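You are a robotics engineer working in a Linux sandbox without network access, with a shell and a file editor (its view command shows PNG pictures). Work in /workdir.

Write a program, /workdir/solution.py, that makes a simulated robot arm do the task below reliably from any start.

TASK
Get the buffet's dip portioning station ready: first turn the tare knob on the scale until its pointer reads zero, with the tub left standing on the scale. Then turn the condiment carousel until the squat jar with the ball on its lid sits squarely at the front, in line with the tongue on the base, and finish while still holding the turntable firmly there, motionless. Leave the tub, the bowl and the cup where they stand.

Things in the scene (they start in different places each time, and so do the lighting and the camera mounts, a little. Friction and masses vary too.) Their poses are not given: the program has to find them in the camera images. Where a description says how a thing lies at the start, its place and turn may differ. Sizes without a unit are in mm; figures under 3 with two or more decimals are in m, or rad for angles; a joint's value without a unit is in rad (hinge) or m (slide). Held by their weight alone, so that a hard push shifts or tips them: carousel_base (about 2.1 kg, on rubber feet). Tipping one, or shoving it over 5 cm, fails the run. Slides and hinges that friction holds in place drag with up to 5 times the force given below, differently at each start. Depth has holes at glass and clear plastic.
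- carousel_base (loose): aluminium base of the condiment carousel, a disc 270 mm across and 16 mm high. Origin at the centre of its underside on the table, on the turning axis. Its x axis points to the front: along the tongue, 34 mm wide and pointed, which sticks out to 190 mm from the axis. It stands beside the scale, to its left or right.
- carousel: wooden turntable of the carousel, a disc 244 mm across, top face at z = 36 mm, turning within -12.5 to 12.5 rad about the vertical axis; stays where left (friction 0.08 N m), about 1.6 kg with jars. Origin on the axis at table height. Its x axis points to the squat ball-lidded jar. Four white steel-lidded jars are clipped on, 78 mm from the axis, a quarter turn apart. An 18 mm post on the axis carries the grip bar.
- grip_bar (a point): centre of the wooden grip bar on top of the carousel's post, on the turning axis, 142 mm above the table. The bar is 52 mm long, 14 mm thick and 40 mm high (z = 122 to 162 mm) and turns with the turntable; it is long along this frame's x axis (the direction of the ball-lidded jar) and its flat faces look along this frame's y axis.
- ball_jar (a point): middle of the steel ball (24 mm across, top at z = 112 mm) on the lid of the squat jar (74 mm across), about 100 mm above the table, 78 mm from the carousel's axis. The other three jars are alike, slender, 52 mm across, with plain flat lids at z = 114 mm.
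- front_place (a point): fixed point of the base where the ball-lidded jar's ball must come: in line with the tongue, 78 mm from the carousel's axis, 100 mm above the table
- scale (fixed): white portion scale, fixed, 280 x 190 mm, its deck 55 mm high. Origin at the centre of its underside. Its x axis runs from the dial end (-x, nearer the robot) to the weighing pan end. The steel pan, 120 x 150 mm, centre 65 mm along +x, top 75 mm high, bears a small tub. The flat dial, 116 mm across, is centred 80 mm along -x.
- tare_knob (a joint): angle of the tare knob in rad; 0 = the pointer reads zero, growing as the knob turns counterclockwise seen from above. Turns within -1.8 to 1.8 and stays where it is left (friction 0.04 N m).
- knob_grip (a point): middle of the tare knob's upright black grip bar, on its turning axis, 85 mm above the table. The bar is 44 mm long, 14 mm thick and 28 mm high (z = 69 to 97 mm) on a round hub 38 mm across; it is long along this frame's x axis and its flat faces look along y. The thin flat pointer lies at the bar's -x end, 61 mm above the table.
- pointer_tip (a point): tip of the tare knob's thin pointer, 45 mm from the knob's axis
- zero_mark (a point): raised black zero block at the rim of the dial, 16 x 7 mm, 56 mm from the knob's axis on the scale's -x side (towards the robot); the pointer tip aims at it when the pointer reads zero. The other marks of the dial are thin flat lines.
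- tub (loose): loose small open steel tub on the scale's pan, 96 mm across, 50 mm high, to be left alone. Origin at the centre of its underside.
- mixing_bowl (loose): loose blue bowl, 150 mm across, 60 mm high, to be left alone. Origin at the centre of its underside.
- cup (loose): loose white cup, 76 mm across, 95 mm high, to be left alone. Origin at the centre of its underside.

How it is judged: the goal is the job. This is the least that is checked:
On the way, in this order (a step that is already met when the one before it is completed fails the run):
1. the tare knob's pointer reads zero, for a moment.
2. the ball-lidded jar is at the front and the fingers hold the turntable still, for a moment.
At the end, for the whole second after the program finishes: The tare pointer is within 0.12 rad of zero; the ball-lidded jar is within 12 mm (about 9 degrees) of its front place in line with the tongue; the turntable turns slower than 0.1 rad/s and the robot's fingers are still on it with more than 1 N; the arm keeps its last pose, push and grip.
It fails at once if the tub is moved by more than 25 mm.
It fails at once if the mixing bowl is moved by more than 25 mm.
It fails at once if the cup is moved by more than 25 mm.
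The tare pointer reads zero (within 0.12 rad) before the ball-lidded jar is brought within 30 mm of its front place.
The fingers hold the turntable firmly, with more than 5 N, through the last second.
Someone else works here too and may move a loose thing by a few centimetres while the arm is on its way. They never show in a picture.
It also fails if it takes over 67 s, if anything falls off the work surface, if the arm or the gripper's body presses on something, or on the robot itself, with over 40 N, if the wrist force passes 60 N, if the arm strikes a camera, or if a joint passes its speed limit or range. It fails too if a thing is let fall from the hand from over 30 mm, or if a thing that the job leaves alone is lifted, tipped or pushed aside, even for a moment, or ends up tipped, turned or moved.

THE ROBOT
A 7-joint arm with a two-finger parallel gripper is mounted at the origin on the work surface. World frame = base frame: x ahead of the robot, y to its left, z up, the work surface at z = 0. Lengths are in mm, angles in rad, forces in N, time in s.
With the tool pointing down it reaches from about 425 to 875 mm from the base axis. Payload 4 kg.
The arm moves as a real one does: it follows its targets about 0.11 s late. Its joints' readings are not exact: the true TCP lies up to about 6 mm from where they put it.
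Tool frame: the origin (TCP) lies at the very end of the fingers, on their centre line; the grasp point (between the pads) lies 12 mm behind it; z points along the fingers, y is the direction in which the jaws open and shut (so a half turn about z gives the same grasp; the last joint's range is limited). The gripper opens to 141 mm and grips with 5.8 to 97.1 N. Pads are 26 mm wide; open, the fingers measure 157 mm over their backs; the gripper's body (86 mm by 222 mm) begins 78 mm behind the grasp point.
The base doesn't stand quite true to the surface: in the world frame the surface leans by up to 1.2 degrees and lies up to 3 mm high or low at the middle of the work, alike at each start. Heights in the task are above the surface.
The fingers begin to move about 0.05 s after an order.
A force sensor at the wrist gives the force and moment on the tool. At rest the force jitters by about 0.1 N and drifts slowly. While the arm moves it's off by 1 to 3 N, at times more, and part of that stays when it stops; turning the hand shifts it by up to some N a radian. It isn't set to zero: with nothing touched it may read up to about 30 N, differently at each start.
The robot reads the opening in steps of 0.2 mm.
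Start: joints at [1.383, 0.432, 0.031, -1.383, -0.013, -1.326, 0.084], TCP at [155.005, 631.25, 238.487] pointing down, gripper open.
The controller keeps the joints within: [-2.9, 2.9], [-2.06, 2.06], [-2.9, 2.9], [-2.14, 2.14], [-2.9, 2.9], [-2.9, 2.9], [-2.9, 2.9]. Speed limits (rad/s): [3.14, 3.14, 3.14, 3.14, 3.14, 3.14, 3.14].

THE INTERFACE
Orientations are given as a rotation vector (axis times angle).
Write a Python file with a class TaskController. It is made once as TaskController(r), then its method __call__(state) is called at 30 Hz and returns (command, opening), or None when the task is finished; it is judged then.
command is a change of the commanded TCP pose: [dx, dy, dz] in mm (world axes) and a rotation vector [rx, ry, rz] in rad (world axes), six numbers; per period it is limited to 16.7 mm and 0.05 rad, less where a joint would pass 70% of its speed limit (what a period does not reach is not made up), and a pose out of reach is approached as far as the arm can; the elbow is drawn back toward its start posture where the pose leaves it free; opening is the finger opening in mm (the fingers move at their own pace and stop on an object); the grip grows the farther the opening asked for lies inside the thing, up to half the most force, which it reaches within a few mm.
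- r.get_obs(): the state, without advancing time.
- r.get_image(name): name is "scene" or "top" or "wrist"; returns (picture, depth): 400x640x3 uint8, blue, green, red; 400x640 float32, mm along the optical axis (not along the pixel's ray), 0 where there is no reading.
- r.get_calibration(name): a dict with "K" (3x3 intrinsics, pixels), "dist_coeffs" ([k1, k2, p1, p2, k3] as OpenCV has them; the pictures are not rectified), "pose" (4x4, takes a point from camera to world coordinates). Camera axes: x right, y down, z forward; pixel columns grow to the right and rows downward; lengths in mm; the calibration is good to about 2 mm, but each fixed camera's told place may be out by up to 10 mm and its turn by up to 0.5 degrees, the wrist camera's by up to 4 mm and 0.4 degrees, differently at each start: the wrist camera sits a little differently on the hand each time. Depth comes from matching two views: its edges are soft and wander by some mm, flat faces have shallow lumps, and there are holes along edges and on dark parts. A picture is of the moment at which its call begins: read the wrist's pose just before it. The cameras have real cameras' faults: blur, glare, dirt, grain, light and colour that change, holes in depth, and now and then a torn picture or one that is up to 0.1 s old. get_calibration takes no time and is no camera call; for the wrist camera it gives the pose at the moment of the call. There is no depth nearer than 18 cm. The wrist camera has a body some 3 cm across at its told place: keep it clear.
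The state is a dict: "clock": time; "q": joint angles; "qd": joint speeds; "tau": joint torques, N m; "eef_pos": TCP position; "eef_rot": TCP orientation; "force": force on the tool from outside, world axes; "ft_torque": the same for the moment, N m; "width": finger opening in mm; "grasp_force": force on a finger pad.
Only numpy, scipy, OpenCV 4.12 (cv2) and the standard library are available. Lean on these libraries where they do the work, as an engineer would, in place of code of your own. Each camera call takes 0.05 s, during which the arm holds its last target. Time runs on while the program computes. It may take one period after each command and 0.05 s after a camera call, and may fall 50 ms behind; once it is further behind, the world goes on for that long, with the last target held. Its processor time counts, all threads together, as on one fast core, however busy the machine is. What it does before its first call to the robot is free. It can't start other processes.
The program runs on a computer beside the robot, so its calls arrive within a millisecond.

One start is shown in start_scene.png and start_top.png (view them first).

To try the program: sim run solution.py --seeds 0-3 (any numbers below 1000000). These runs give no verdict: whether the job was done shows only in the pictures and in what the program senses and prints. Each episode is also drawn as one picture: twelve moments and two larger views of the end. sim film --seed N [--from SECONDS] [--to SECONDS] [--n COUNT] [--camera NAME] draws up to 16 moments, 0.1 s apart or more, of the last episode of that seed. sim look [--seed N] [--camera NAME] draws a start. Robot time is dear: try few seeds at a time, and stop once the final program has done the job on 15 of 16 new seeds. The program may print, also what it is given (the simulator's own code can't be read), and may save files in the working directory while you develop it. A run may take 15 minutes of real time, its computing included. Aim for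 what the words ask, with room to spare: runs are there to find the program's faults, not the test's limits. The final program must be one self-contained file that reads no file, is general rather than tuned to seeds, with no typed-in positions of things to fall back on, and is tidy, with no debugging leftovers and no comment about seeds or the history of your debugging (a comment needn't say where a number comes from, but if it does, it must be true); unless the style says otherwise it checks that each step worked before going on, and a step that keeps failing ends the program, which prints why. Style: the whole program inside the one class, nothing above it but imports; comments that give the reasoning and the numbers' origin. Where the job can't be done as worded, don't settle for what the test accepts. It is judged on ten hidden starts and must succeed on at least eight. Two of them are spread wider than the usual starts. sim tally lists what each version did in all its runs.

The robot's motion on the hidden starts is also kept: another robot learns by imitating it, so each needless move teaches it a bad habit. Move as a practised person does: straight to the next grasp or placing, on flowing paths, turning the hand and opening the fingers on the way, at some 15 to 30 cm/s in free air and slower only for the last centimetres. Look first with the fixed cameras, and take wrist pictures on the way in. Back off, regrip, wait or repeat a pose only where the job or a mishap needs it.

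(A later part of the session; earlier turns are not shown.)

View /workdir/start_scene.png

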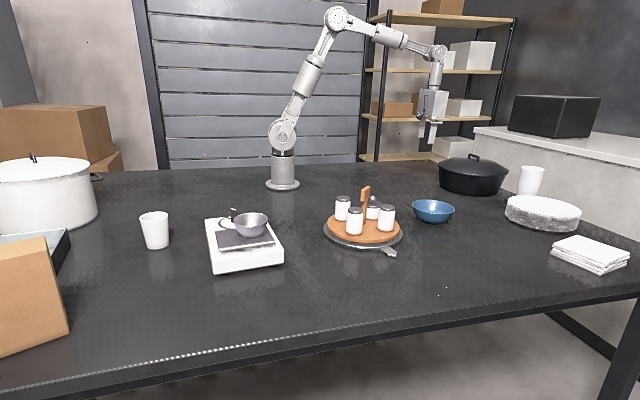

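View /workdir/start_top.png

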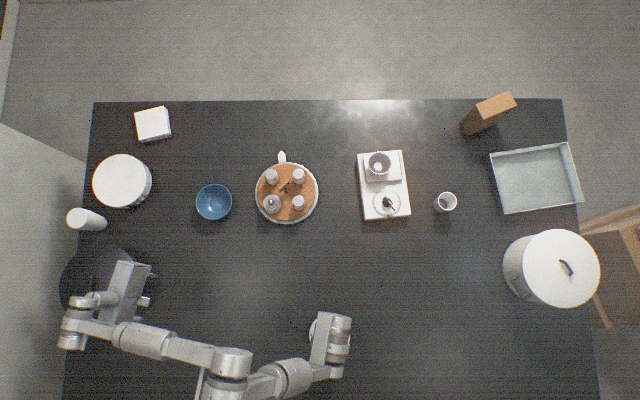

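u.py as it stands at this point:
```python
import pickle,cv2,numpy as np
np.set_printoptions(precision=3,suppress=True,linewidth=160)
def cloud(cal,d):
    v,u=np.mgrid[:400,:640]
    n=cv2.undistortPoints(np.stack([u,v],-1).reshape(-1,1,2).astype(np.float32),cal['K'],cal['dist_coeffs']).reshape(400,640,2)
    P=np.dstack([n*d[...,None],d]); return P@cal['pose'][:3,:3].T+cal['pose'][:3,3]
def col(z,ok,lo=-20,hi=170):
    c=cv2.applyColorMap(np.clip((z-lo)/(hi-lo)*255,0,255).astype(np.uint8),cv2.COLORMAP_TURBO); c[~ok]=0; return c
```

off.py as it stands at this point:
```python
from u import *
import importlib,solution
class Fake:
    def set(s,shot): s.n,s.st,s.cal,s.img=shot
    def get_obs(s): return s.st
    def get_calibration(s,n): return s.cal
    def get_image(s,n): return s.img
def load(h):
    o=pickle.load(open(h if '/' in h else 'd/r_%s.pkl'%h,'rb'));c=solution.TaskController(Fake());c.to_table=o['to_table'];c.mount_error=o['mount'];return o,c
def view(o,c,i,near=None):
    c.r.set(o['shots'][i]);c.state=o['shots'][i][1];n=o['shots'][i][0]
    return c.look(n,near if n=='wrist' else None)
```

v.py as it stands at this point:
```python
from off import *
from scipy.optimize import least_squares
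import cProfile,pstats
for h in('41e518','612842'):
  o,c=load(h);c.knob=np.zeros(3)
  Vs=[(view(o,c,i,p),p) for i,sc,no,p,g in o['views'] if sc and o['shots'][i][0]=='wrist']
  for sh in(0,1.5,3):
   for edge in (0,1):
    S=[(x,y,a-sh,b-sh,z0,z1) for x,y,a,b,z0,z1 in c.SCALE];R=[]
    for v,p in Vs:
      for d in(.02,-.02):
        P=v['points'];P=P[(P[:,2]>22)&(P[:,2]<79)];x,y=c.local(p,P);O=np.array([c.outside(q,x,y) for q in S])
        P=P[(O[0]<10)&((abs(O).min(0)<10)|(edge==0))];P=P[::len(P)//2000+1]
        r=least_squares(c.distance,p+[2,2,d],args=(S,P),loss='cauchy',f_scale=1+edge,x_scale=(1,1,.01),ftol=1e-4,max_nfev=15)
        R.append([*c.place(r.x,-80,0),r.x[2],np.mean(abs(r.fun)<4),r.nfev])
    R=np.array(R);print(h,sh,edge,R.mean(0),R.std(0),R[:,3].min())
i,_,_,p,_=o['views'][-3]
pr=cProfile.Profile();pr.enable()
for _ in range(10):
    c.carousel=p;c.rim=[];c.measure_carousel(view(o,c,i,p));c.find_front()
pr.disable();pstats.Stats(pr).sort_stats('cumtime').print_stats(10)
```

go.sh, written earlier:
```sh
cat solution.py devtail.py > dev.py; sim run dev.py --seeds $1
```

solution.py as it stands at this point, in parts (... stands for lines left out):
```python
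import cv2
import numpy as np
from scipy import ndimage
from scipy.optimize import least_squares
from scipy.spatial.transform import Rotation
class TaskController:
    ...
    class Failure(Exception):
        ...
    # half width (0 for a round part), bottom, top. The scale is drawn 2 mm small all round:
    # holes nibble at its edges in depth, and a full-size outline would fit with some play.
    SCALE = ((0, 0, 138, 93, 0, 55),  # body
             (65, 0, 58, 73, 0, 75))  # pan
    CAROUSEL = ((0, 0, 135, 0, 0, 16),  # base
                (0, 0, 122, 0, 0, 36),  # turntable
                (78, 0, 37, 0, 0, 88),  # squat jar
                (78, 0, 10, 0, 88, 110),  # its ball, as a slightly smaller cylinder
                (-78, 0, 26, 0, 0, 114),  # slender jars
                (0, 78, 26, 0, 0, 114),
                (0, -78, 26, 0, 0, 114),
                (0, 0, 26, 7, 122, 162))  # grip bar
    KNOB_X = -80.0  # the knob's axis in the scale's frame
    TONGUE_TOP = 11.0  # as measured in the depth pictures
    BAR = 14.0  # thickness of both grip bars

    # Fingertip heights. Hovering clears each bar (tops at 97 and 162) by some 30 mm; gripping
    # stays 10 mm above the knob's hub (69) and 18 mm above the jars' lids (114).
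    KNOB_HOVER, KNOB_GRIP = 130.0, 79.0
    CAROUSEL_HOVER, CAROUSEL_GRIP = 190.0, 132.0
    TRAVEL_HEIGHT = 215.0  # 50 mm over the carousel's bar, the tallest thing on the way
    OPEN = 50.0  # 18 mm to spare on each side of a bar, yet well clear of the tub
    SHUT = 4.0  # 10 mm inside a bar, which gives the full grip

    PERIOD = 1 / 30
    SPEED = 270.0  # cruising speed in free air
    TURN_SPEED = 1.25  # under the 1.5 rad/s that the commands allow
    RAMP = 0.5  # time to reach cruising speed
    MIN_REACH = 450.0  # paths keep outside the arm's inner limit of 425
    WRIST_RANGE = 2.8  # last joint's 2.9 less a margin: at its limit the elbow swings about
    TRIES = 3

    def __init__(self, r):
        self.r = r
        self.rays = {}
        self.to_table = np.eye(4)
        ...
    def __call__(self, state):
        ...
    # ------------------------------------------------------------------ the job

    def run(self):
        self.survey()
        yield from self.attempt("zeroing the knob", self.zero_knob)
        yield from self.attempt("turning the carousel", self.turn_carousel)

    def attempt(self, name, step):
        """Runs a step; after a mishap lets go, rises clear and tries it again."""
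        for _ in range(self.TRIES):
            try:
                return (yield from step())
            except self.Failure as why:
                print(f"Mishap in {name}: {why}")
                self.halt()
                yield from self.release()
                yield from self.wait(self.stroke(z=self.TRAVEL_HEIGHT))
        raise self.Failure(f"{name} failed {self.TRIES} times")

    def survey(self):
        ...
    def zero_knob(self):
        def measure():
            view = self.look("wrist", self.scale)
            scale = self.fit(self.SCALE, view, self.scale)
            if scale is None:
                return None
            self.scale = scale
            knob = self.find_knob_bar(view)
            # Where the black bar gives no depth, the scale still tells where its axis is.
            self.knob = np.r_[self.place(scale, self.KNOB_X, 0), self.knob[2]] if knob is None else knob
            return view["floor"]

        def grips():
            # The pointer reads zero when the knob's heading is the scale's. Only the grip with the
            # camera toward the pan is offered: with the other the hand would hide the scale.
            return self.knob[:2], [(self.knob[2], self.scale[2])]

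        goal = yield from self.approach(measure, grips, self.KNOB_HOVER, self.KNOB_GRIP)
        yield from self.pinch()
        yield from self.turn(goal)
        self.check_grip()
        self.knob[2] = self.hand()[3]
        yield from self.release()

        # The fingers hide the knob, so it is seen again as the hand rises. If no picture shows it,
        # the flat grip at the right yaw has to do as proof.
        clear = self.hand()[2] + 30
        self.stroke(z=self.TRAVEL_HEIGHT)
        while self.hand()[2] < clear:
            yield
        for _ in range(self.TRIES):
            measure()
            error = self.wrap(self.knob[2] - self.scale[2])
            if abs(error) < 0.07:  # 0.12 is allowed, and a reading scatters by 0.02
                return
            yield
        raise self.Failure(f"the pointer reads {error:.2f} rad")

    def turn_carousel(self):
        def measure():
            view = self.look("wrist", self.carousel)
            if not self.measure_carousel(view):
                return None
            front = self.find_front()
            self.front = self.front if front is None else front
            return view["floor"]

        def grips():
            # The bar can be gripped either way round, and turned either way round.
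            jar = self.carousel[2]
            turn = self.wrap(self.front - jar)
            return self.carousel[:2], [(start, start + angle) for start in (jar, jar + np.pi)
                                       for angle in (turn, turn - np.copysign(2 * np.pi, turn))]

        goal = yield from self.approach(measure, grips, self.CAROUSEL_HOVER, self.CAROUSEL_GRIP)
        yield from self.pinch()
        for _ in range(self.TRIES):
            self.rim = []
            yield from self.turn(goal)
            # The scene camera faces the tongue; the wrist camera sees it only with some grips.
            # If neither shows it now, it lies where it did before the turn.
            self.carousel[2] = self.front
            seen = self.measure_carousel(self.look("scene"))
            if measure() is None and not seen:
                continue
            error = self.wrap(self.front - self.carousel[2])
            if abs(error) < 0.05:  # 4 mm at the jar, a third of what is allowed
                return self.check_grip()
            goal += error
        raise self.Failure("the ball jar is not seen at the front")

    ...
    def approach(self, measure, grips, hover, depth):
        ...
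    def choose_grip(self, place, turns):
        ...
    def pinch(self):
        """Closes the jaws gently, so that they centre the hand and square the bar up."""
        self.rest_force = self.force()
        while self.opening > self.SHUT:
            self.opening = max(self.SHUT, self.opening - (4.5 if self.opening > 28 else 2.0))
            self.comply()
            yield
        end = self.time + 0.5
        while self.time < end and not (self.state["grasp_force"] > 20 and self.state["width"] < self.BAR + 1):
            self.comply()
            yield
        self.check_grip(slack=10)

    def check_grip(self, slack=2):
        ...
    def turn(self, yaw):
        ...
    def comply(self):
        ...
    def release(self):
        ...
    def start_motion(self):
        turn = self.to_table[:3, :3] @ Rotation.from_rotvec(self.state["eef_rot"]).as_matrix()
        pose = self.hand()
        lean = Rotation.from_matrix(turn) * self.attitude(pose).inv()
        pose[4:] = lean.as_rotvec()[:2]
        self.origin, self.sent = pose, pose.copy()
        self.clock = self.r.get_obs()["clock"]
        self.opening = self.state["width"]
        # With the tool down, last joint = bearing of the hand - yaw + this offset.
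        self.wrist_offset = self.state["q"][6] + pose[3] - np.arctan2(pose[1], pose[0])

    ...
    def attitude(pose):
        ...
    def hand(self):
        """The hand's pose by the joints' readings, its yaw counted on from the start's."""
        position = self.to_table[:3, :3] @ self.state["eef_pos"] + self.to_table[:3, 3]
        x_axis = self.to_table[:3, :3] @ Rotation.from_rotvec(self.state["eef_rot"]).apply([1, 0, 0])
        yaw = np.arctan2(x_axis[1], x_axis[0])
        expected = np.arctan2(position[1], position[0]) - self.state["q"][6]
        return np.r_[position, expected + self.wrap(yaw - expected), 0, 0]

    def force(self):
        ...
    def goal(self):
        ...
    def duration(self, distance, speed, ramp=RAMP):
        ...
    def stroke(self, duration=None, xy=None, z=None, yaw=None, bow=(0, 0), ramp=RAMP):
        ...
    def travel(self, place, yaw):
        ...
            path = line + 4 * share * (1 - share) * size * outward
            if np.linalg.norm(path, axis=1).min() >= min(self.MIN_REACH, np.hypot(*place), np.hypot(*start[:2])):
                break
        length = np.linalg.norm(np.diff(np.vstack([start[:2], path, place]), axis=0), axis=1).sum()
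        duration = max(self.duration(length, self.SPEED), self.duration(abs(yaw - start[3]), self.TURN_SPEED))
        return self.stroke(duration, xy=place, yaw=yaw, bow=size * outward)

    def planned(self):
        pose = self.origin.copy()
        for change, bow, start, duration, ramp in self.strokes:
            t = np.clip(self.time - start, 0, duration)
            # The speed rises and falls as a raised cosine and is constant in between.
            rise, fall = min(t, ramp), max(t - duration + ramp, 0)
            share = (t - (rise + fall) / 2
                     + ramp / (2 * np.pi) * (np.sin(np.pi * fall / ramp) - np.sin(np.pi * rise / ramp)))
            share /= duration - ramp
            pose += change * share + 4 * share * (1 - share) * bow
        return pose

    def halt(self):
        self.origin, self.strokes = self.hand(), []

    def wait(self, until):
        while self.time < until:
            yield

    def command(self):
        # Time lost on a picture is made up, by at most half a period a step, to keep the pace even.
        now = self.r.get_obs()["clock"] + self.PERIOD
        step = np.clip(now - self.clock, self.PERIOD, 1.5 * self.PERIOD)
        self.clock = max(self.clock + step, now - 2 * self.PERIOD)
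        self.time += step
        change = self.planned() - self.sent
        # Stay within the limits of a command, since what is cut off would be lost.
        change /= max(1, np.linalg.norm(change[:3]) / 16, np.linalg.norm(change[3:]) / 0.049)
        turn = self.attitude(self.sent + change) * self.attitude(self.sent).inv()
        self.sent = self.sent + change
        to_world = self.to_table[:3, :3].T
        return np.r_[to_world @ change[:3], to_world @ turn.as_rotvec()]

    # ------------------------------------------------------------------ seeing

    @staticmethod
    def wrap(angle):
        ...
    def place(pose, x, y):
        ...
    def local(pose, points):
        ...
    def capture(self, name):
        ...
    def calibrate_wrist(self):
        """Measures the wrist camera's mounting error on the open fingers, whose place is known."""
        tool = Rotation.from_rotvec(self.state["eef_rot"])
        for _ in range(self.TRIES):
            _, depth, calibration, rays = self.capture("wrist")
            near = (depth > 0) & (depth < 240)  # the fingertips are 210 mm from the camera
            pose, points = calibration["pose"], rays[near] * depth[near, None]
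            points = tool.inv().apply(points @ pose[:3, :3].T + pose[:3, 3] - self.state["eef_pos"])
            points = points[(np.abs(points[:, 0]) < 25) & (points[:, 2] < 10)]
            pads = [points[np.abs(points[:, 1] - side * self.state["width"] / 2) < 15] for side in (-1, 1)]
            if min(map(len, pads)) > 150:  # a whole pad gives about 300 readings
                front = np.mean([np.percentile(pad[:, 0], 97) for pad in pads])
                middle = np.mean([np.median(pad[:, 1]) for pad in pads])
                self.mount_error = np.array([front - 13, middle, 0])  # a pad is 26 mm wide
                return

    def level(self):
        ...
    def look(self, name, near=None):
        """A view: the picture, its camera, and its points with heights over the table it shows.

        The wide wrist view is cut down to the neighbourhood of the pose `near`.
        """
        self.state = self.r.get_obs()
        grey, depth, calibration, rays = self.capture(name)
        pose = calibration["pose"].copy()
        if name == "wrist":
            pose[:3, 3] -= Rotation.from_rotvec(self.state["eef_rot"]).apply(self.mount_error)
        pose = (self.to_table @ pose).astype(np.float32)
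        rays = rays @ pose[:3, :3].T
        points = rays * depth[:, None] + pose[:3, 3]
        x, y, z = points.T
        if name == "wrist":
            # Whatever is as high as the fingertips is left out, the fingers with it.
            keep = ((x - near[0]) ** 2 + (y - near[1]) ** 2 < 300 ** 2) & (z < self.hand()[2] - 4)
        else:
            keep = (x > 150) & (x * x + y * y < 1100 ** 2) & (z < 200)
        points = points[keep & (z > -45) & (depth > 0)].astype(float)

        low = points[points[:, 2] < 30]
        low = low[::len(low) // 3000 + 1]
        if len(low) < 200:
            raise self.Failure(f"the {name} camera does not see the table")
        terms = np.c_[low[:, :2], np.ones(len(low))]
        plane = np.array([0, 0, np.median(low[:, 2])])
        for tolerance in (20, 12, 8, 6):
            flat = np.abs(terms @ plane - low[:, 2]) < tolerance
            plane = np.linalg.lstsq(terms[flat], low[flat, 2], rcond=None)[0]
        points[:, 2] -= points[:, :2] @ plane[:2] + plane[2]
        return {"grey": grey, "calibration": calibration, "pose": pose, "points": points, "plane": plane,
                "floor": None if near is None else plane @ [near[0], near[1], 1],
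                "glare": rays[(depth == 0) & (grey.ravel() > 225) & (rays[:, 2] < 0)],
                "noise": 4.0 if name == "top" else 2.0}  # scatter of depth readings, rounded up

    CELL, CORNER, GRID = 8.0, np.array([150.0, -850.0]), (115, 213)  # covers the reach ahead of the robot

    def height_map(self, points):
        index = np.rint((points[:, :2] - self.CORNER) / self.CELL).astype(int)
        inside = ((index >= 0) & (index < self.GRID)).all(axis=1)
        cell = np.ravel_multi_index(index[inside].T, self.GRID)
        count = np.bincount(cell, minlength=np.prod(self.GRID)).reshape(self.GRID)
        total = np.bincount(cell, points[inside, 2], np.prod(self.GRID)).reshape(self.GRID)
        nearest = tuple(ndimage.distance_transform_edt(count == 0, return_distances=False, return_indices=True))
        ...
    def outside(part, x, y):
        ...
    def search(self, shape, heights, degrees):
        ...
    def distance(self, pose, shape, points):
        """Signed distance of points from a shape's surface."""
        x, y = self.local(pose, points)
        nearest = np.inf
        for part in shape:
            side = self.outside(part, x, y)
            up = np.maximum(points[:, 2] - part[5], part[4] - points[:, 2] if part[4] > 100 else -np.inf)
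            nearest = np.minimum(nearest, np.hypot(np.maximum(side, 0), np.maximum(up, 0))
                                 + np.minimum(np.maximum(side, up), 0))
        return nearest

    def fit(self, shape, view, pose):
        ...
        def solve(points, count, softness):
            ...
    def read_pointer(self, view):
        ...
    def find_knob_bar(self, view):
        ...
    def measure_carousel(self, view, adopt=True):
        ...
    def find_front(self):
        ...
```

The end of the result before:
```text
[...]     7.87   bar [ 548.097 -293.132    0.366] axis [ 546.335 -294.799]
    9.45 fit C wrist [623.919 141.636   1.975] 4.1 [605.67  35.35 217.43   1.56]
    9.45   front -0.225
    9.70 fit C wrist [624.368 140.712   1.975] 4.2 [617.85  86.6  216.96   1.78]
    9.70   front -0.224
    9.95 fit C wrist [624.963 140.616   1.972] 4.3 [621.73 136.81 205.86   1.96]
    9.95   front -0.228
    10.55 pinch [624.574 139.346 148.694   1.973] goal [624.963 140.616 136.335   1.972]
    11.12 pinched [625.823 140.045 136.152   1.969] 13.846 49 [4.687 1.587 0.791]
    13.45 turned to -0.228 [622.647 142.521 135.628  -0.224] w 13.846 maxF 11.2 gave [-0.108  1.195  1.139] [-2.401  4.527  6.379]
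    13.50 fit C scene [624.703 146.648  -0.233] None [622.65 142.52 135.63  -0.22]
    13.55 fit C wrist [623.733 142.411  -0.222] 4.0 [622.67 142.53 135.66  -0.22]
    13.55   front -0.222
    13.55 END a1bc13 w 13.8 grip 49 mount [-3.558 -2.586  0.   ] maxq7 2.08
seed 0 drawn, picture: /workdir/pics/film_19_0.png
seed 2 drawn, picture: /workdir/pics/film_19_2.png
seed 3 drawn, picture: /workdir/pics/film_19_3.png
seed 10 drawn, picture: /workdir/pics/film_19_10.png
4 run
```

```bash
cd /workdir; cat > pl.py <<'E'
from u import *
import sys
R=[]
for h in sys.argv[1:]:
    o=pickle.load(open('d/r_%s.pkl'%h,'rb'));L=o['log']
    t=np.array([l[0]['clock'] for l in L]);H=np.array([l[2] for l in L]);S=np.array([l[1] for l in L]);F=np.array([l[0]['force'] for l in L]);F-=F[0]
    v=np.linalg.norm(np.diff(H[:,:3],axis=0),axis=1)/np.diff(t);w=np.diff(H[:,3])/np.diff(t)
    im=np.full((520,1800,3),255,np.uint8)
    def P(t,y,y0,k,c):cv2.polylines(im,[np.c_[t*120,y0-y*k].astype(np.int32)],False,c,1,cv2.LINE_AA)
    for y in(200,50,320,460):cv2.line(im,(0,y),(1800,y),(200,200,200))
    for s in range(15):cv2.line(im,(s*120,0),(s*120,520),(230,230,230))
    P(t[1:],v,200,.5,(0,0,0));P(t[1:],abs(w),200,100,(0,0,255));P(t,H[:,2],200,.5,(255,0,0));P(t,np.array([l[0]['width'] for l in L]),200,1,(0,160,0))
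    for k,c in enumerate([(0,0,255),(0,160,0),(255,0,0)]):P(t,F[:,k],320,4,c);P(t,np.clip(H[:,k]-S[:,k],-7,7),460,8,c)
    R.append(im)
cv2.imwrite('S.png',np.vstack(R))
E
python3 pl.py a1bc13 c32ece
```

View /workdir/S.png

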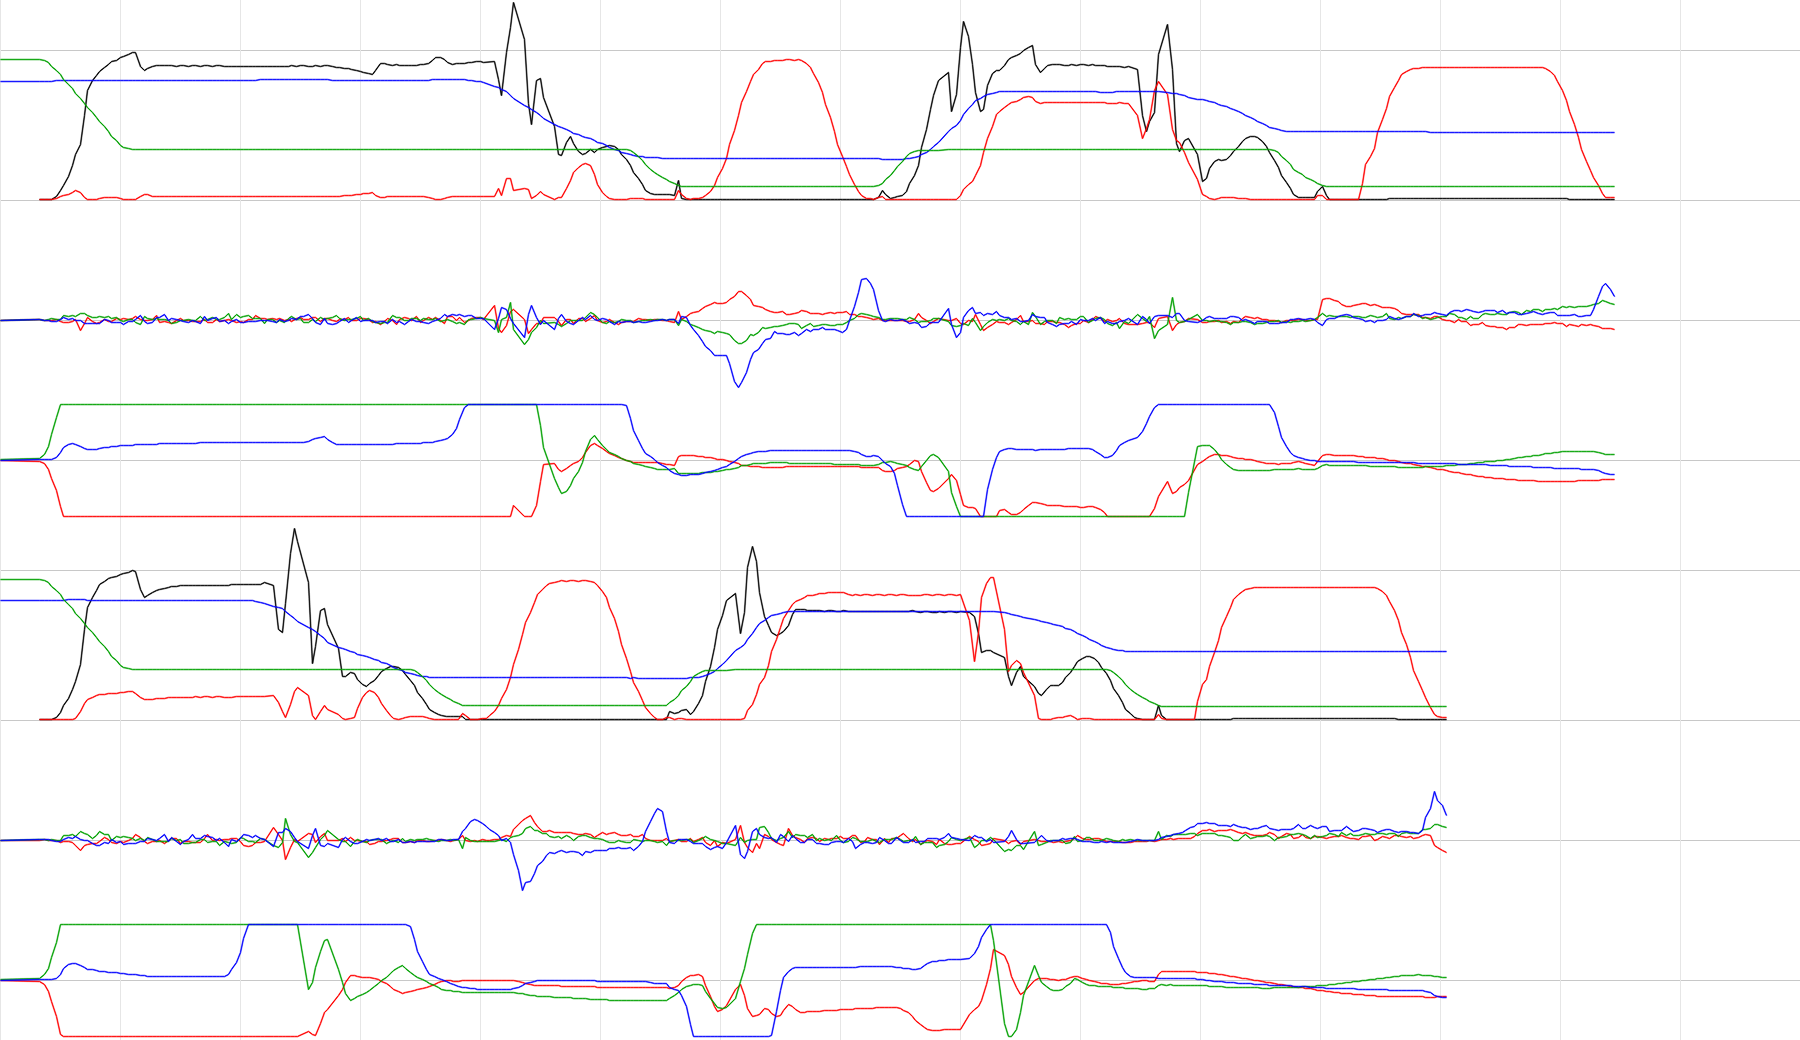

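```bash
cd /workdir; cat > e3.py <<'E'
exec(open('ed.py').read())
sub('''    CELL, CORNER, GRID = 8.0, np.array([150.0, -850.0]), (115, 213)  # covers the reach ahead of the robot

''','')
sub('''    TRIES = 3
''','''    TRIES = 3

    # The height map for the first search: cell size, corner and cells. It covers the reach ahead.
    CELL, CORNER, GRID = 8.0, np.array([100.0, -880.0]), (122, 221)
''')
sub('(x > 150) & (x * x','(x > self.CORNER[0]) & (x * x')
sub('''"zeroing the knob", self.zero_knob)''','''"zeroing the knob", self.zero_knob, self.KNOB_HOVER)''')
sub('''"turning the carousel", self.turn_carousel)''','''"turning the carousel", self.turn_carousel, self.CAROUSEL_HOVER)''')
sub('def attempt(self, name, step):','def attempt(self, name, step, hover):')
sub('self.wait(self.stroke(z=self.TRAVEL_HEIGHT))','self.wait(self.stroke(z=max(hover, self.hand()[2])))')
sub('''self.KNOB_HOVER, self.KNOB_GRIP)''','''self.KNOB_HOVER, self.KNOB_GRIP, loose=False)''')
sub('''self.CAROUSEL_HOVER, self.CAROUSEL_GRIP)''','''self.CAROUSEL_HOVER, self.CAROUSEL_GRIP, loose=True)''')
sub('''        clear = self.hand()[2] + 30
''','''        clear = self.hand()[2] + 30  # fingertips 12 mm over the bar
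''')
func('approach','''
    def approach(self, measure, grips, hover, depth, loose):
        """Brings the open fingers down round a bar; returns the yaw at which its turn will end.

        grips() gives the bar's place and the yaws at which a turn may start and end. measure()
        renews them from a wrist picture and gives the table's height there, or None if it cannot.
        """
        self.opening = self.OPEN
        place, turns = grips()
        yaw, goal = self.choose_grip(place, turns)
        # Set off sideways once the fingers, still rising from the knob, are over the jars' lids.
        while self.hand()[2] < 115:
            yield
        # The hand starts to sink before it arrives, and so curves in from above.
        arrival = self.travel(place, yaw)
        sinking = max(self.duration(abs(self.goal()[2] - hover), 170), 0.8)
        yield from self.wait(arrival + 0.35 - sinking)
        self.stroke(sinking, z=hover)
        yield from self.wait(arrival - 0.3)

        # A picture may be torn or late, and the thing may have been moved meanwhile: the fingers
        # go on down only when two pictures agree and the hand is over the bar.
        floors = []
        for _ in range(12):
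            floor = measure()
            place, turns = grips()
            shift = place - self.goal()[:2]
            agrees = np.linalg.norm(shift) < 4.5  # the knob by its bar and by the scale differ by 3
            # A late picture shows the bar ahead by up to 0.1 s of travel, which is about as far
            # as the hand trails its target.
            trail = (self.sent - self.hand())[:2]
            late = not agrees and shift @ trail > 0 and np.linalg.norm(shift) < 1.3 * np.linalg.norm(trail)
            if floor is not None and not (late and floors):
                floors.append(floor)
                yaw, goal = self.choose_grip(place, turns)
                twist = abs(yaw - self.goal()[3])
                self.stroke(max(0.4, self.duration(np.linalg.norm(shift), 150, 0.25),
                                self.duration(twist, self.TURN_SPEED, 0.25)), xy=place, yaw=yaw)
                away = self.goal() - self.hand()
                if len(floors) > 1 and agrees and np.linalg.norm(away[:2]) < 14 and abs(away[3]) < 0.2:
                    break
            yield from self.wait(self.time + 0.25)
        else:
            raise self.Failure("the wrist camera gives no steady view of the bar")

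        # A late picture taken while sinking puts the table too low, so the higher reading counts.
        end = self.stroke(0.85, z=max(floors[-2:]) + depth)
        rest = self.force()
        # A loose thing is watched until the fingers are round its bar.
        checks = [end - 0.55, end - 0.25] if loose else []
        while self.time < end - 0.15:
            yield
            if self.force()[2] - rest[2] > 12:  # well over what the motion alone shows
                raise self.Failure("the fingers landed on something")
            if checks and self.time > checks[0]:
                checks.pop(0)
                if measure() is not None and np.linalg.norm(grips()[0] - self.goal()[:2]) > 8:
                    raise self.Failure("it was moved at the last moment")
        return goal
''')
func('command','''
    def command(self):
        # The plan's time stands still during a picture: making it up would jerk the arm.
        self.time += self.PERIOD
        change = self.planned() - self.sent
        # Stay within the limits of a command, since what is cut off would be lost.
        change /= max(1, np.linalg.norm(change[:3]) / 16, np.linalg.norm(change[3:]) / 0.049)
        turn = self.attitude(self.sent + change) * self.attitude(self.sent).inv()
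        self.sent = self.sent + change
        to_world = self.to_table[:3, :3].T
        return np.r_[to_world @ change[:3], to_world @ turn.as_rotvec()]
''')
sub('''        self.clock = self.r.get_obs()["clock"]
''','')
sub('''"""The hand's pose by the joints' readings, its yaw counted on from the start's."""''','''"""The hand's pose by the joints' readings; the last joint tells the yaw's whole turns."""''')
sub('# scatter of depth readings, rounded up','# about the scatter of its depth readings')
sub('''whose place is known."""
''','''whose place is known.

        If they give no depth, the told mounting stands and comply() takes up the few mm.
        """
''')
sub('''            up = np.maximum(points[:, 2] - part[5], part[4] - points[:, 2] if part[4] > 100 else -np.inf)
''','''            up = points[:, 2] - part[5]
            if part[4]:  # it does not stand on the table, so it has an underside
                up = np.maximum(up, part[4] - points[:, 2])
''')
sub('(78, 0, 10, 0, 88, 110)','(78, 0, 10, 0, 0, 110)')
open('solution.py','w').write(s.rstrip()+'\n')
E
python3 e3.py; cat > v.py <<'E'
from off import *
for i in range(12):
    o=pickle.load(open('d/s%d.pkl'%i,'rb'));c=solution.TaskController(Fake());c.state=o['st']
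    c.r.set(('top',o['st'],o['top'][0],o['top'][1][0]));top=c.look('top');h=c.height_map(top['points'])
    out=''
    mm=cv2.minMaxLoc
    for S,dg in((c.SCALE,range(-90,91,15)),(c.CAROUSEL,range(0,360,15))):
        Rs=[]
        def spy(r):Rs.append(r);return mm(r)
        cv2.minMaxLoc=spy;p=c.search(S,h,dg);cv2.minMaxLoc=mm
        R=np.min(Rs,0);k=np.unravel_index(R.argmin(),R.shape);b=R.min();R[max(k[0]-15,0):k[0]+15,max(k[1]-15,0):k[1]+15]=1e12
        out+=' %s ratio %.1f'%(c.fit(S,top,p),R.min()/b)
    print(i,out)
E
python3 v.py; sh go.sh 9,11,2,12 | grep -v -e front -e ' bar '
```

```text
0  [573.682 160.584  -0.131] ratio 2.8 [ 542.79  -282.165    3.41 ] ratio 3.8
1  [700.571 -35.707   0.682] ratio 3.0 [510.078 256.668   4.046] ratio 3.5
2  [ 623.138 -203.246   -0.383] ratio 2.6 [580.525 163.357   4.666] ratio 3.2
3  [688.008  93.511  -0.562] ratio 3.6 [ 543.239 -322.635    4.602] ratio 2.7
4  [596.613 225.645  -0.398] ratio 2.8 [ 575.494 -159.971    2.097] ratio 5.2
5  [ 673.896 -167.314    0.138] ratio 2.7 [539.858 221.254   3.97 ] ratio 5.3
6  [ 610.745 -242.463   -0.252] ratio 4.0 [607.206 141.85    1.366] ratio 3.8
7  [ 587.812 -187.818   -0.082] ratio 3.3 [513.135 260.035   2.792] ratio 3.3
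8  [657.969 284.036   0.172] ratio 3.2 [591.224 -60.193   5.601] ratio 3.5
9  [678.633 139.806  -0.243] ratio 3.9 [ 472.806 -206.211    2.953] ratio 4.7
10  [ 609.07  -229.308   -0.104] ratio 3.1 [514.527 123.452   3.156] ratio 4.7
11  [ 619.703 -269.705    0.354] ratio 3.3 [625.892 137.463   1.932] ratio 2.7
seed 9: ran (13.2 s, 0.05 s of it while the program computed)
  peaks (forces smoothed over 0.04 s; joint_speed as a share of its limit): {'wrist_N': 10.77, 'joint_speed': 0.42}; upsets: ['carousel_base was moved 22 mm at 8.4 s']
  printed:
    0.25 fit S top [659.275 284.668   0.167] None [158.48 635.93 230.99   1.33]
    0.25 fit C top [591.957 -58.733   5.61 ] None [158.48 635.93 230.99   1.33]
    0.30 fit C scene [574.959 -58.719   5.599] None [158.48 635.93 230.99   1.33]
    0.30   pointer 1.33
    2.62 fit S wrist [646.349 287.467   0.183] -0.5 [548.89 293.37 217.28   1.33]
    2.93 fit S wrist [646.106 284.85    0.179] -6.4 [577.09 271.02 175.16   1.33]
    3.67 pinch [567.837 271.146  83.727   1.302] goal [568.501 271.919  78.467   1.301]
    4.23 pinched [567.662 270.969  77.581   1.296] 13.846 49 [-4.322 -0.62  10.364]
    5.70 turned to 0.179 [566.069 272.421  77.429   0.182] w 13.846 maxF 11.6 gave [-0.519  0.064  1.072] [-1.704  4.204  3.092]
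    6.32 fit S wrist [645.637 286.329   0.178] -0.8 [565.39 268.67 113.58   0.18]
    7.83 fit C wrist [581.318 -57.401   5.617] 0.1 [586.35 -21.08 216.62  -0.57]
    8.15 fit C wrist [581.157 -57.044   5.615] -0.1 [589.57 -55.85 210.68  -0.66]
    8.53 fit C wrist [562.349 -68.096   5.616] -0.2 [581.38 -56.14 185.68  -0.66]
    Mishap in turning the carousel: it was moved at the last moment
    8.92 fit C wrist [562.276 -68.153   5.615] 0.0 [580.92 -57.37 188.19  -0.66]
    9.23 fit C wrist [562.428 -67.999   5.618] 0.0 [564.   -68.11 190.88  -0.67]
    9.62 fit C wrist [562.385 -67.833   5.616] -0.0 [562.7  -68.6  184.65  -0.66]
    9.97 fit C wrist [562.561 -67.747   5.619] 0.1 [562.2  -68.6  148.04  -0.66]
    10.07 pinch [561.997 -69.123 137.219  -0.664] goal [562.428 -67.999 132.037  -0.665]
    10.63 pinched [563.304 -67.824 130.594  -0.666] 13.846 49 [0.856 2.323 0.82 ]
    11.80 turned to 0.094 [563.367 -68.03  130.785   0.094] w 13.846 maxF 9.3 gave [ 1.16   0.692 -1.233] [ 2.352  2.558 -1.858]
    11.85 fit C scene [556.074 -69.721   0.085] None [563.37 -68.03 130.78   0.09]
    11.90 fit C wrist [562.567 -68.195   0.093] 0.2 [563.37 -68.03 130.79   0.09]
    11.90 END 509e4c w 13.8 grip 49 mount [-0.907  1.755  0.   ] maxq7 0.86
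seed 11: ran (14.9 s)
  peaks (forces smoothed over 0.04 s; joint_speed as a share of its limit): {'wrist_N': 17.48, 'joint_speed': 0.41}
  printed:
    0.25 fit S top [ 610.14  -228.927   -0.097] None [156.94 634.94 231.64   1.33]
    0.25 fit C top [515.313 124.49    3.165] None [156.94 634.94 231.64   1.33]
    0.25 fit C scene [521.266 116.226   3.174] None [156.94 634.94 231.64   1.33]
    0.25   pointer 0.50
    4.00 fit S wrist [ 623.987 -224.737   -0.1  ] -2.1 [ 520.36 -178.11  215.95    0.54]
    4.32 fit S wrist [ 623.642 -225.077   -0.1  ] -2.3 [ 533.94 -218.05  174.29    0.51]
    5.05 pinch [ 545.269 -217.638   82.37     0.549] goal [ 545.638 -216.68    76.892    0.547]
    5.62 pinched [ 544.407 -217.225   74.931    0.545] 13.846 48 [ 0.361  0.468 -3.989]
    6.72 turned to -0.100 [ 544.229 -216.555   74.657   -0.097] w 13.846 maxF 18.6 gave [ 0.436 -0.08  -3.524] [-3.408  5.297 12.324]
    7.33 fit S wrist [ 623.958 -225.039   -0.098] -2.5 [ 542.66 -216.92  106.37   -0.1 ]
    8.92 fit C wrist [524.97  127.559   3.176] -2.2 [519.15  90.44 216.7    0.01]
    9.23 fit C wrist [525.18  127.002   3.179] -1.9 [518.   123.35 208.99   0.03]
    9.62 fit C wrist [525.163 127.558   3.179] -2.0 [525.93 126.96 183.99   0.04]
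    9.97 fit C wrist [525.289 127.764   3.179] -2.0 [525.1  126.07 145.79   0.04]
    10.07 pinch [524.797 125.901 135.137   0.039] goal [525.18  127.002 130.085   0.037]
    10.63 pinched [524.943 128.165 130.294   0.039] 13.846 49 [1.072 3.467 0.127]
    13.50 turned to 2.917 [526.334 127.679 130.517   2.918] w 13.846 maxF 12.0 gave [0.447 2.845 1.899] [ 6.003  2.718 -5.918]
    13.55 fit C scene [521.028 114.892  -0.22 ] None [526.33 127.68 130.52   2.92]
    13.60 fit C wrist [526.301 128.033  -0.223] -2.0 [525.98 127.5  130.52   2.92]
    13.60 END 75e340 w 13.8 grip 49 mount [-4.498  1.471  0.   ] maxq7 2.53
seed 2: ran (14.74 s, 0.06 s of it while the program computed)
  peaks (forces smoothed over 0.04 s; joint_speed as a share of its limit): {'wrist_N': 16.59, 'joint_speed': 0.48}; upsets: ['carousel_base was moved 19 mm at 9.5 s']
  printed:
    0.25 fit S top [ 624.38  -203.292   -0.398] None [158.38 636.39 230.68   1.33]
    0.25 fit C top [581.921 164.265   4.674] None [158.38 636.39 230.68   1.33]
    0.31 fit C scene [566.659 167.844   4.655] None [158.38 636.39 230.68   1.33]
    0.31   pointer 0.50
    3.92 fit S wrist [ 613.717 -199.842   -0.375] 0.9 [ 537.21 -135.39  215.03    0.54]
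    4.24 fit S wrist [ 613.687 -200.03    -0.374] 0.7 [ 548.29 -170.37  173.99    0.5 ]
    4.97 pinch [ 541.08  -170.961   85.102    0.528] goal [ 541.325 -170.27    79.919    0.526]
    5.54 pinched [ 540.097 -170.884   78.082    0.525] 13.846 48 [ 0.12   0.323 -3.122]
    6.84 turned to -0.374 [ 540.041 -170.175   77.766   -0.37 ] w 13.846 maxF 17.6 gave [ 0.024  0.241 -2.636] [-4.256  5.5   13.631]
    7.46 fit S wrist [ 613.208 -200.638   -0.37 ] 0.4 [ 537.79 -170.41  110.78   -0.38]
    9.01 fit C wrist [568.102 167.278   4.663] -0.7 [576.42 123.17 217.68  -1.47]
    9.32 fit C wrist [568.434 167.336   4.664] -0.7 [578.46 159.49 210.77  -1.61]
    9.71 fit C wrist [585.391 158.475   4.661] -0.8 [568.32 166.79 186.42  -1.62]
    Mishap in turning the carousel: it was moved at the last moment
    10.06 fit C wrist [585.196 158.46    4.663] -0.8 [567.15 165.24 187.48  -1.62]
    10.38 fit C wrist [585.285 158.684   4.665] -0.7 [583.57 158.4  192.15  -1.62]
    10.76 fit C wrist [585.382 158.627   4.665] -0.7 [586.32 161.05 184.86  -1.61]
    11.11 fit C wrist [585.668 158.508   4.663] -0.8 [584.58 157.97 146.87  -1.62]
    11.21 pinch [584.735 157.545 136.313  -1.617] goal [585.285 158.684 131.349  -1.618]
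    11.78 pinched [586.253 157.754 130.267  -1.618] 13.846 49 [-0.476  0.321  3.382]
    13.34 turned to -0.388 [586.563 157.663 130.564  -0.386] w 13.846 maxF 7.0 gave [ 0.847  0.175 -0.53 ] [ 6.245  1.213 -4.487]
    13.39 fit C scene [582.796 158.23   -0.394] None [586.56 157.66 130.56  -0.39]
    13.44 fit C wrist [585.387 157.558  -0.39 ] -0.5 [586.55 157.66 130.57  -0.39]
    13.44 END b2e4ac w 13.8 grip 49 mount [-3.887  0.761  0.   ] maxq7 1.90
seed 12: ran (13.18 s, 0.05 s of it while the program computed)
  peaks (forces smoothed over 0.04 s; joint_speed as a share of its limit): {'wrist_N': 12.61, 'joint_speed': 0.4}
  printed:
    0.25 fit S top [686.32  218.717  -0.571] None [158.97 635.46 242.25   1.33]
    0.25 fit C top [ 599.646 -233.2      4.671] None [158.97 635.46 242.25   1.33]
    0.30 fit C scene [ 599.734 -236.053    4.654] None [158.97 635.46 242.25   1.33]
    0.30   pointer 0.67
    2.75 fit S wrist [680.309 217.549  -0.554] 9.9 [586.38 283.01 218.28   0.71]
    3.07 fit S wrist [680.14  217.921  -0.553] 10.2 [617.28 262.66 174.62   0.67]
    3.80 pinch [613.842 259.87   93.448   0.687] goal [614.279 260.835  89.19    0.686]
    4.37 pinched [613.676 259.766  87.554   0.691] 13.846 48 [-0.358  0.263  3.29 ]
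    5.93 turned to -0.553 [613.487 259.477  87.225  -0.552] w 13.846 maxF 13.5 gave [ 0.511  0.188 -1.955] [-2.774  0.529 10.359]
    6.55 fit S wrist [680.25  217.588  -0.555] 10.0 [611.55 258.35 121.28  -0.55]
    8.63 fit C wrist [ 599.039 -232.829    4.666] 10.5 [ 597.65 -193.81  216.82   -1.52]
    8.95 fit C wrist [ 598.958 -232.719    4.668] 10.7 [ 598.47 -231.82  209.39   -1.61]
    9.33 fit C wrist [ 599.213 -230.846    4.67 ] 4.8 [ 601.16 -229.72  186.15   -1.61]
    9.68 fit C wrist [ 599.244 -232.73     4.67 ] 10.8 [ 598.62 -233.17  155.12   -1.61]
    9.78 pinch [ 598.323 -233.574  146.692   -1.615] goal [ 598.958 -232.719  142.695   -1.616]
    10.35 pinched [ 599.219 -233.991  140.556   -1.615] 13.846 49 [ 1.745 -1.196 -6.132]
    11.78 turned to -0.534 [ 599.573 -234.128  140.831   -0.533] w 13.846 maxF 11.5 gave [ 0.853 -0.553 -2.734] [-0.223 -0.066 -1.87 ]
    11.83 fit C scene [ 599.437 -236.065   -0.55 ] None [ 599.57 -234.13  140.83   -0.53]
    11.88 fit C wrist [ 598.526 -233.203   -0.534] 11.1 [ 599.57 -234.14  140.83   -0.53]
    11.88 END bac80f w 13.8 grip 49 mount [-0.115 -0.195  0.   ] maxq7 1.22
seed 2 drawn, picture: /workdir/pics/film_23_2.png
seed 9 drawn, picture: /workdir/pics/film_23_9.png
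seed 11 drawn, picture: /workdir/pics/film_23_11.png
seed 12 drawn, picture: /workdir/pics/film_23_12.png
4 run
```

```bash
cd /workdir; cat > e4.py <<'E'
exec(open('ed.py').read())
sub('''    OPEN = 50.0  # 18 mm to spare on each side of a bar, yet well clear of the tub
''','''    OPEN = 50.0  # 18 mm to spare on each side of a bar, yet well clear of the tub
    WIDE = 100.0  # for the loose carousel: the fingers miss its bar even if it is moved 40 mm
''')
func('approach','''
    def approach(self, measure, grips, hover, depth, loose):
        """Brings the open fingers down round a bar; returns the yaw at which its turn will end.

        grips() gives the bar's place and the yaws at which a turn may start and end. measure()
        renews them from a wrist picture and gives the table's height there, or None if it cannot.
        """
        place, turns = grips()
        yaw, goal = self.choose_grip(place, turns)
        # Set off sideways once the fingers, still rising from the knob, are over the jars' lids.
        while self.hand()[2] < 115:
            yield
        arrival = self.travel(place, yaw)
        # Fingers that leave the knob open wide only when they are clear above the tub's rim (125).
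        while self.hand()[2] < hover - 30:
            yield
        self.opening = self.WIDE if loose else self.OPEN
        # The hand starts to sink before it arrives, and so curves in from above.
        sinking = max(self.duration(abs(self.goal()[2] - hover), 170), 0.8)
        yield from self.wait(arrival + 0.35 - sinking)
        self.stroke(sinking, z=hover)
        yield from self.wait(arrival - 0.3)

        # A picture may be torn or late, and the thing may have been moved meanwhile: the fingers
        # go on down only when two pictures agree and the hand is over the bar.
        floors = []
        for _ in range(12):
            floor = measure()
            place, turns = grips()
            shift = place - self.goal()[:2]
            agrees = np.linalg.norm(shift) < self.AGREE
            # A late picture shows the bar ahead by up to 0.1 s of travel, which is about as far
            # as the hand trails its target.
            trail = (self.sent - self.hand())[:2]
            late = not agrees and shift @ trail > 0 and np.linalg.norm(shift) < 1.3 * np.linalg.norm(trail)
            if floor is not None and not (late and floors):
                floors.append(floor)
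                yaw, goal = self.choose_grip(place, turns)
                self.correct(place, yaw)
                away = self.goal() - self.hand()
                if len(floors) > 1 and agrees and np.linalg.norm(away[:2]) < 14 and abs(away[3]) < 0.2:
                    break
            yield from self.wait(self.time + 0.25)
        else:
            raise self.Failure("the wrist camera gives no steady view of the bar")

        # A late picture taken while sinking puts the table too low, so the higher reading counts.
        end = self.stroke(0.85, z=max(floors[-2:]) + depth)
        rest = self.force()
        # A loose thing is watched and followed until the fingers are round its bar.
        checks, deadline = [end - 0.55, end - 0.25] if loose else [], end + 2
        while checks or self.time < end - 0.15:
            yield
            if self.force()[2] - rest[2] > 12:  # well over what the motion alone shows
                raise self.Failure("the fingers landed on something")
            if checks and self.time > checks[0]:
                checks.pop(0)
                if measure() is None:
                    continue
                place, turns = grips()
                shift = np.linalg.norm(place - self.goal()[:2])
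                if shift > self.AGREE:
                    yaw, goal = self.choose_grip(place, turns)
                    if shift > 40 or abs(yaw - self.goal()[3]) > 0.4 or self.time > deadline:
                        raise self.Failure("it was moved too far to follow")
                    end = max(end, self.correct(place, yaw) + 0.15)
                    checks = [end - 0.15]
        return goal
''')
sub('''    def planned(self):''','''    def correct(self, place, yaw):
        """A short, gentle stroke that mends the aim."""
        change = np.r_[place, 0, yaw] - self.goal()[:4]
        duration = max(0.4, self.duration(np.linalg.norm(change[:2]), 150, 0.25),
                       self.duration(abs(change[3]), self.TURN_SPEED, 0.25))
        return self.stroke(duration, xy=place, yaw=yaw)

    def planned(self):''')
sub('''    TRIES = 3
''','''    AGREE = 4.5  # two sightings of a bar agree; the knob by its bar and by the scale differ by 3
    TRIES = 3
''')
sub('''        self.opening = self.OPEN
        end = self.time + 0.5''','''        self.opening = max(self.opening, self.OPEN)
        end = self.time + 0.5''')
sub('''        self.rest_force = self.force()
''','''        self.rest_force = self.force()
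        # The fingers' own pace of 4.5 mm a period, then under half of it for the last 7 mm a side.
''')
open('solution.py','w').write(s.rstrip()+'\n')
E
python3 e4.py; sh go.sh 2,9 | grep -v -e front -e ' bar ' -e 'fit S' -e top -e scene; sed 's/WRIST_RANGE = 2.8/WRIST_RANGE = 2.5/' dev.py > dev2.py; sim run dev2.py --seeds 11 | tail -16
```

```text
seed 2: ran (14.05 s, 0.05 s of it while the program computed)
  peaks (forces smoothed over 0.04 s; joint_speed as a share of its limit): {'wrist_N': 16.29, 'joint_speed': 0.48}; upsets: ['carousel_base was moved 19 mm at 9.4 s']
  printed:
    0.30   pointer 0.50
    4.97 pinch [ 540.814 -170.785   85.053    0.521] goal [ 541.123 -170.049   79.866    0.519]
    5.53 pinched [ 540.148 -170.857   78.099    0.517] 13.846 49 [ 0.284  0.204 -3.503]
    6.80 turned to -0.374 [ 540.071 -170.2     77.765   -0.37 ] w 13.846 maxF 18.4 gave [ 0.232 -0.004 -3.024] [-3.273  5.195 14.546]
    8.97 fit C wrist [568.324 167.108   4.666] -0.8 [576.42 123.2  217.67  -1.48]
    9.28 fit C wrist [568.245 167.584   4.665] -0.7 [578.45 159.54 210.76  -1.61]
    9.67 fit C wrist [585.282 158.725   4.665] -0.8 [568.21 166.96 186.31  -1.62]
    10.15 fit C wrist [585.566 158.51    4.664] -0.8 [584.86 155.41 134.67  -1.62]
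    10.15 pinch [584.862 155.408 134.671  -1.622] goal [585.282 158.725 131.335  -1.618]
    11.08 pinched [586.21  157.629 131.229  -1.618] 13.846 49 [ 3.149  0.743 -1.96 ]
    12.65 turned to -0.388 [586.701 157.623 131.482  -0.386] w 13.846 maxF 5.9 gave [ 1.397  0.349 -0.594] [ 4.858  0.872 -2.397]
    12.75 fit C wrist [585.365 157.489  -0.391] -0.5 [586.69 157.62 131.48  -0.39]
    12.75 END b2e4ac w 13.8 grip 49 mount [-3.887  0.761  0.   ] maxq7 1.89
seed 9: ran (12.52 s, 0.05 s of it while the program computed)
  peaks (forces smoothed over 0.04 s; joint_speed as a share of its limit): {'wrist_N': 10.77, 'joint_speed': 0.42}; upsets: ['carousel_base was moved 22 mm at 8.4 s']
  printed:
    0.30   pointer 1.33
    3.67 pinch [567.837 271.146  83.727   1.302] goal [568.501 271.919  78.467   1.301]
    4.23 pinched [567.662 270.969  77.581   1.296] 13.846 49 [-4.322 -0.62  10.364]
    5.70 turned to 0.179 [566.069 272.421  77.429   0.182] w 13.846 maxF 11.6 gave [-0.519  0.064  1.072] [-1.704  4.204  3.092]
    7.83 fit C wrist [581.312 -57.165   5.614] -0.0 [586.35 -21.08 216.62  -0.57]
    8.15 fit C wrist [580.909 -57.066   5.616] -0.2 [589.52 -55.85 210.69  -0.67]
    8.53 fit C wrist [562.172 -67.868   5.613] -0.1 [581.17 -56.44 185.57  -0.67]
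    9.02 fit C wrist [562.553 -67.527   5.616] -0.1 [561.38 -68.88 134.84  -0.67]
    9.02 pinch [561.381 -68.879 134.84   -0.672] goal [562.172 -67.868 131.991  -0.67 ]
    9.95 pinched [562.98  -67.541 132.178  -0.667] 13.846 49 [2.987 2.175 1.684]
    11.12 turned to 0.089 [562.968 -68.04  132.369   0.088] w 13.846 maxF 5.7 gave [1.085 0.872 0.279] [2.624 2.539 1.285]
    11.22 fit C wrist [562.628 -68.24    0.088] 0.2 [562.97 -68.04 132.37   0.09]
    11.22 END 509e4c w 13.8 grip 49 mount [-0.907  1.755  0.   ] maxq7 0.86
seed 2 drawn, picture: /workdir/pics/film_25_2.png
seed 9 drawn, picture: /workdir/pics/film_25_9.png
2 run
    10.01   front -0.229
    10.32 fit C wrist [527.285 128.576   3.18 ] -1.7 [518.85 124.27 209.6    2.82]
    10.32   front -0.224
    10.71 fit C wrist [527.307 128.428   3.177] -1.8 [529.59 128.16 185.31   2.83]
    10.71   front -0.226
    11.06 fit C wrist [526.928 128.182   3.174] -1.8 [526.6  127.56 146.07   2.83]
    11.06   front -0.229
    11.16 pinch [526.691 127.402 135.357   2.826] goal [527.285 128.576 130.252   2.825]
    12.09 pinched [527.607 127.703 129.729   2.828] 13.846 49 [-0.026  0.046 -3.271]
    15.09 turned to -0.224 [523.901 128.85  129.166  -0.221] w 13.846 maxF 13.2 gave [-2.064 -0.266 -0.681] [-9.166  0.155  3.768]
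    15.14 fit C scene [521.356 115.735  -0.228] None [523.9  128.85 129.17  -0.22]
    15.19 fit C wrist [524.913 128.593  -0.221] -2.3 [523.88 128.84 129.19  -0.22]
    15.19   front -0.229
    15.19 END 75e340 w 13.8 grip 49 mount [-4.498  1.471  0.   ] maxq7 2.49
seed 11 drawn, picture: /workdir/pics/film_26_11.png
1 run
```

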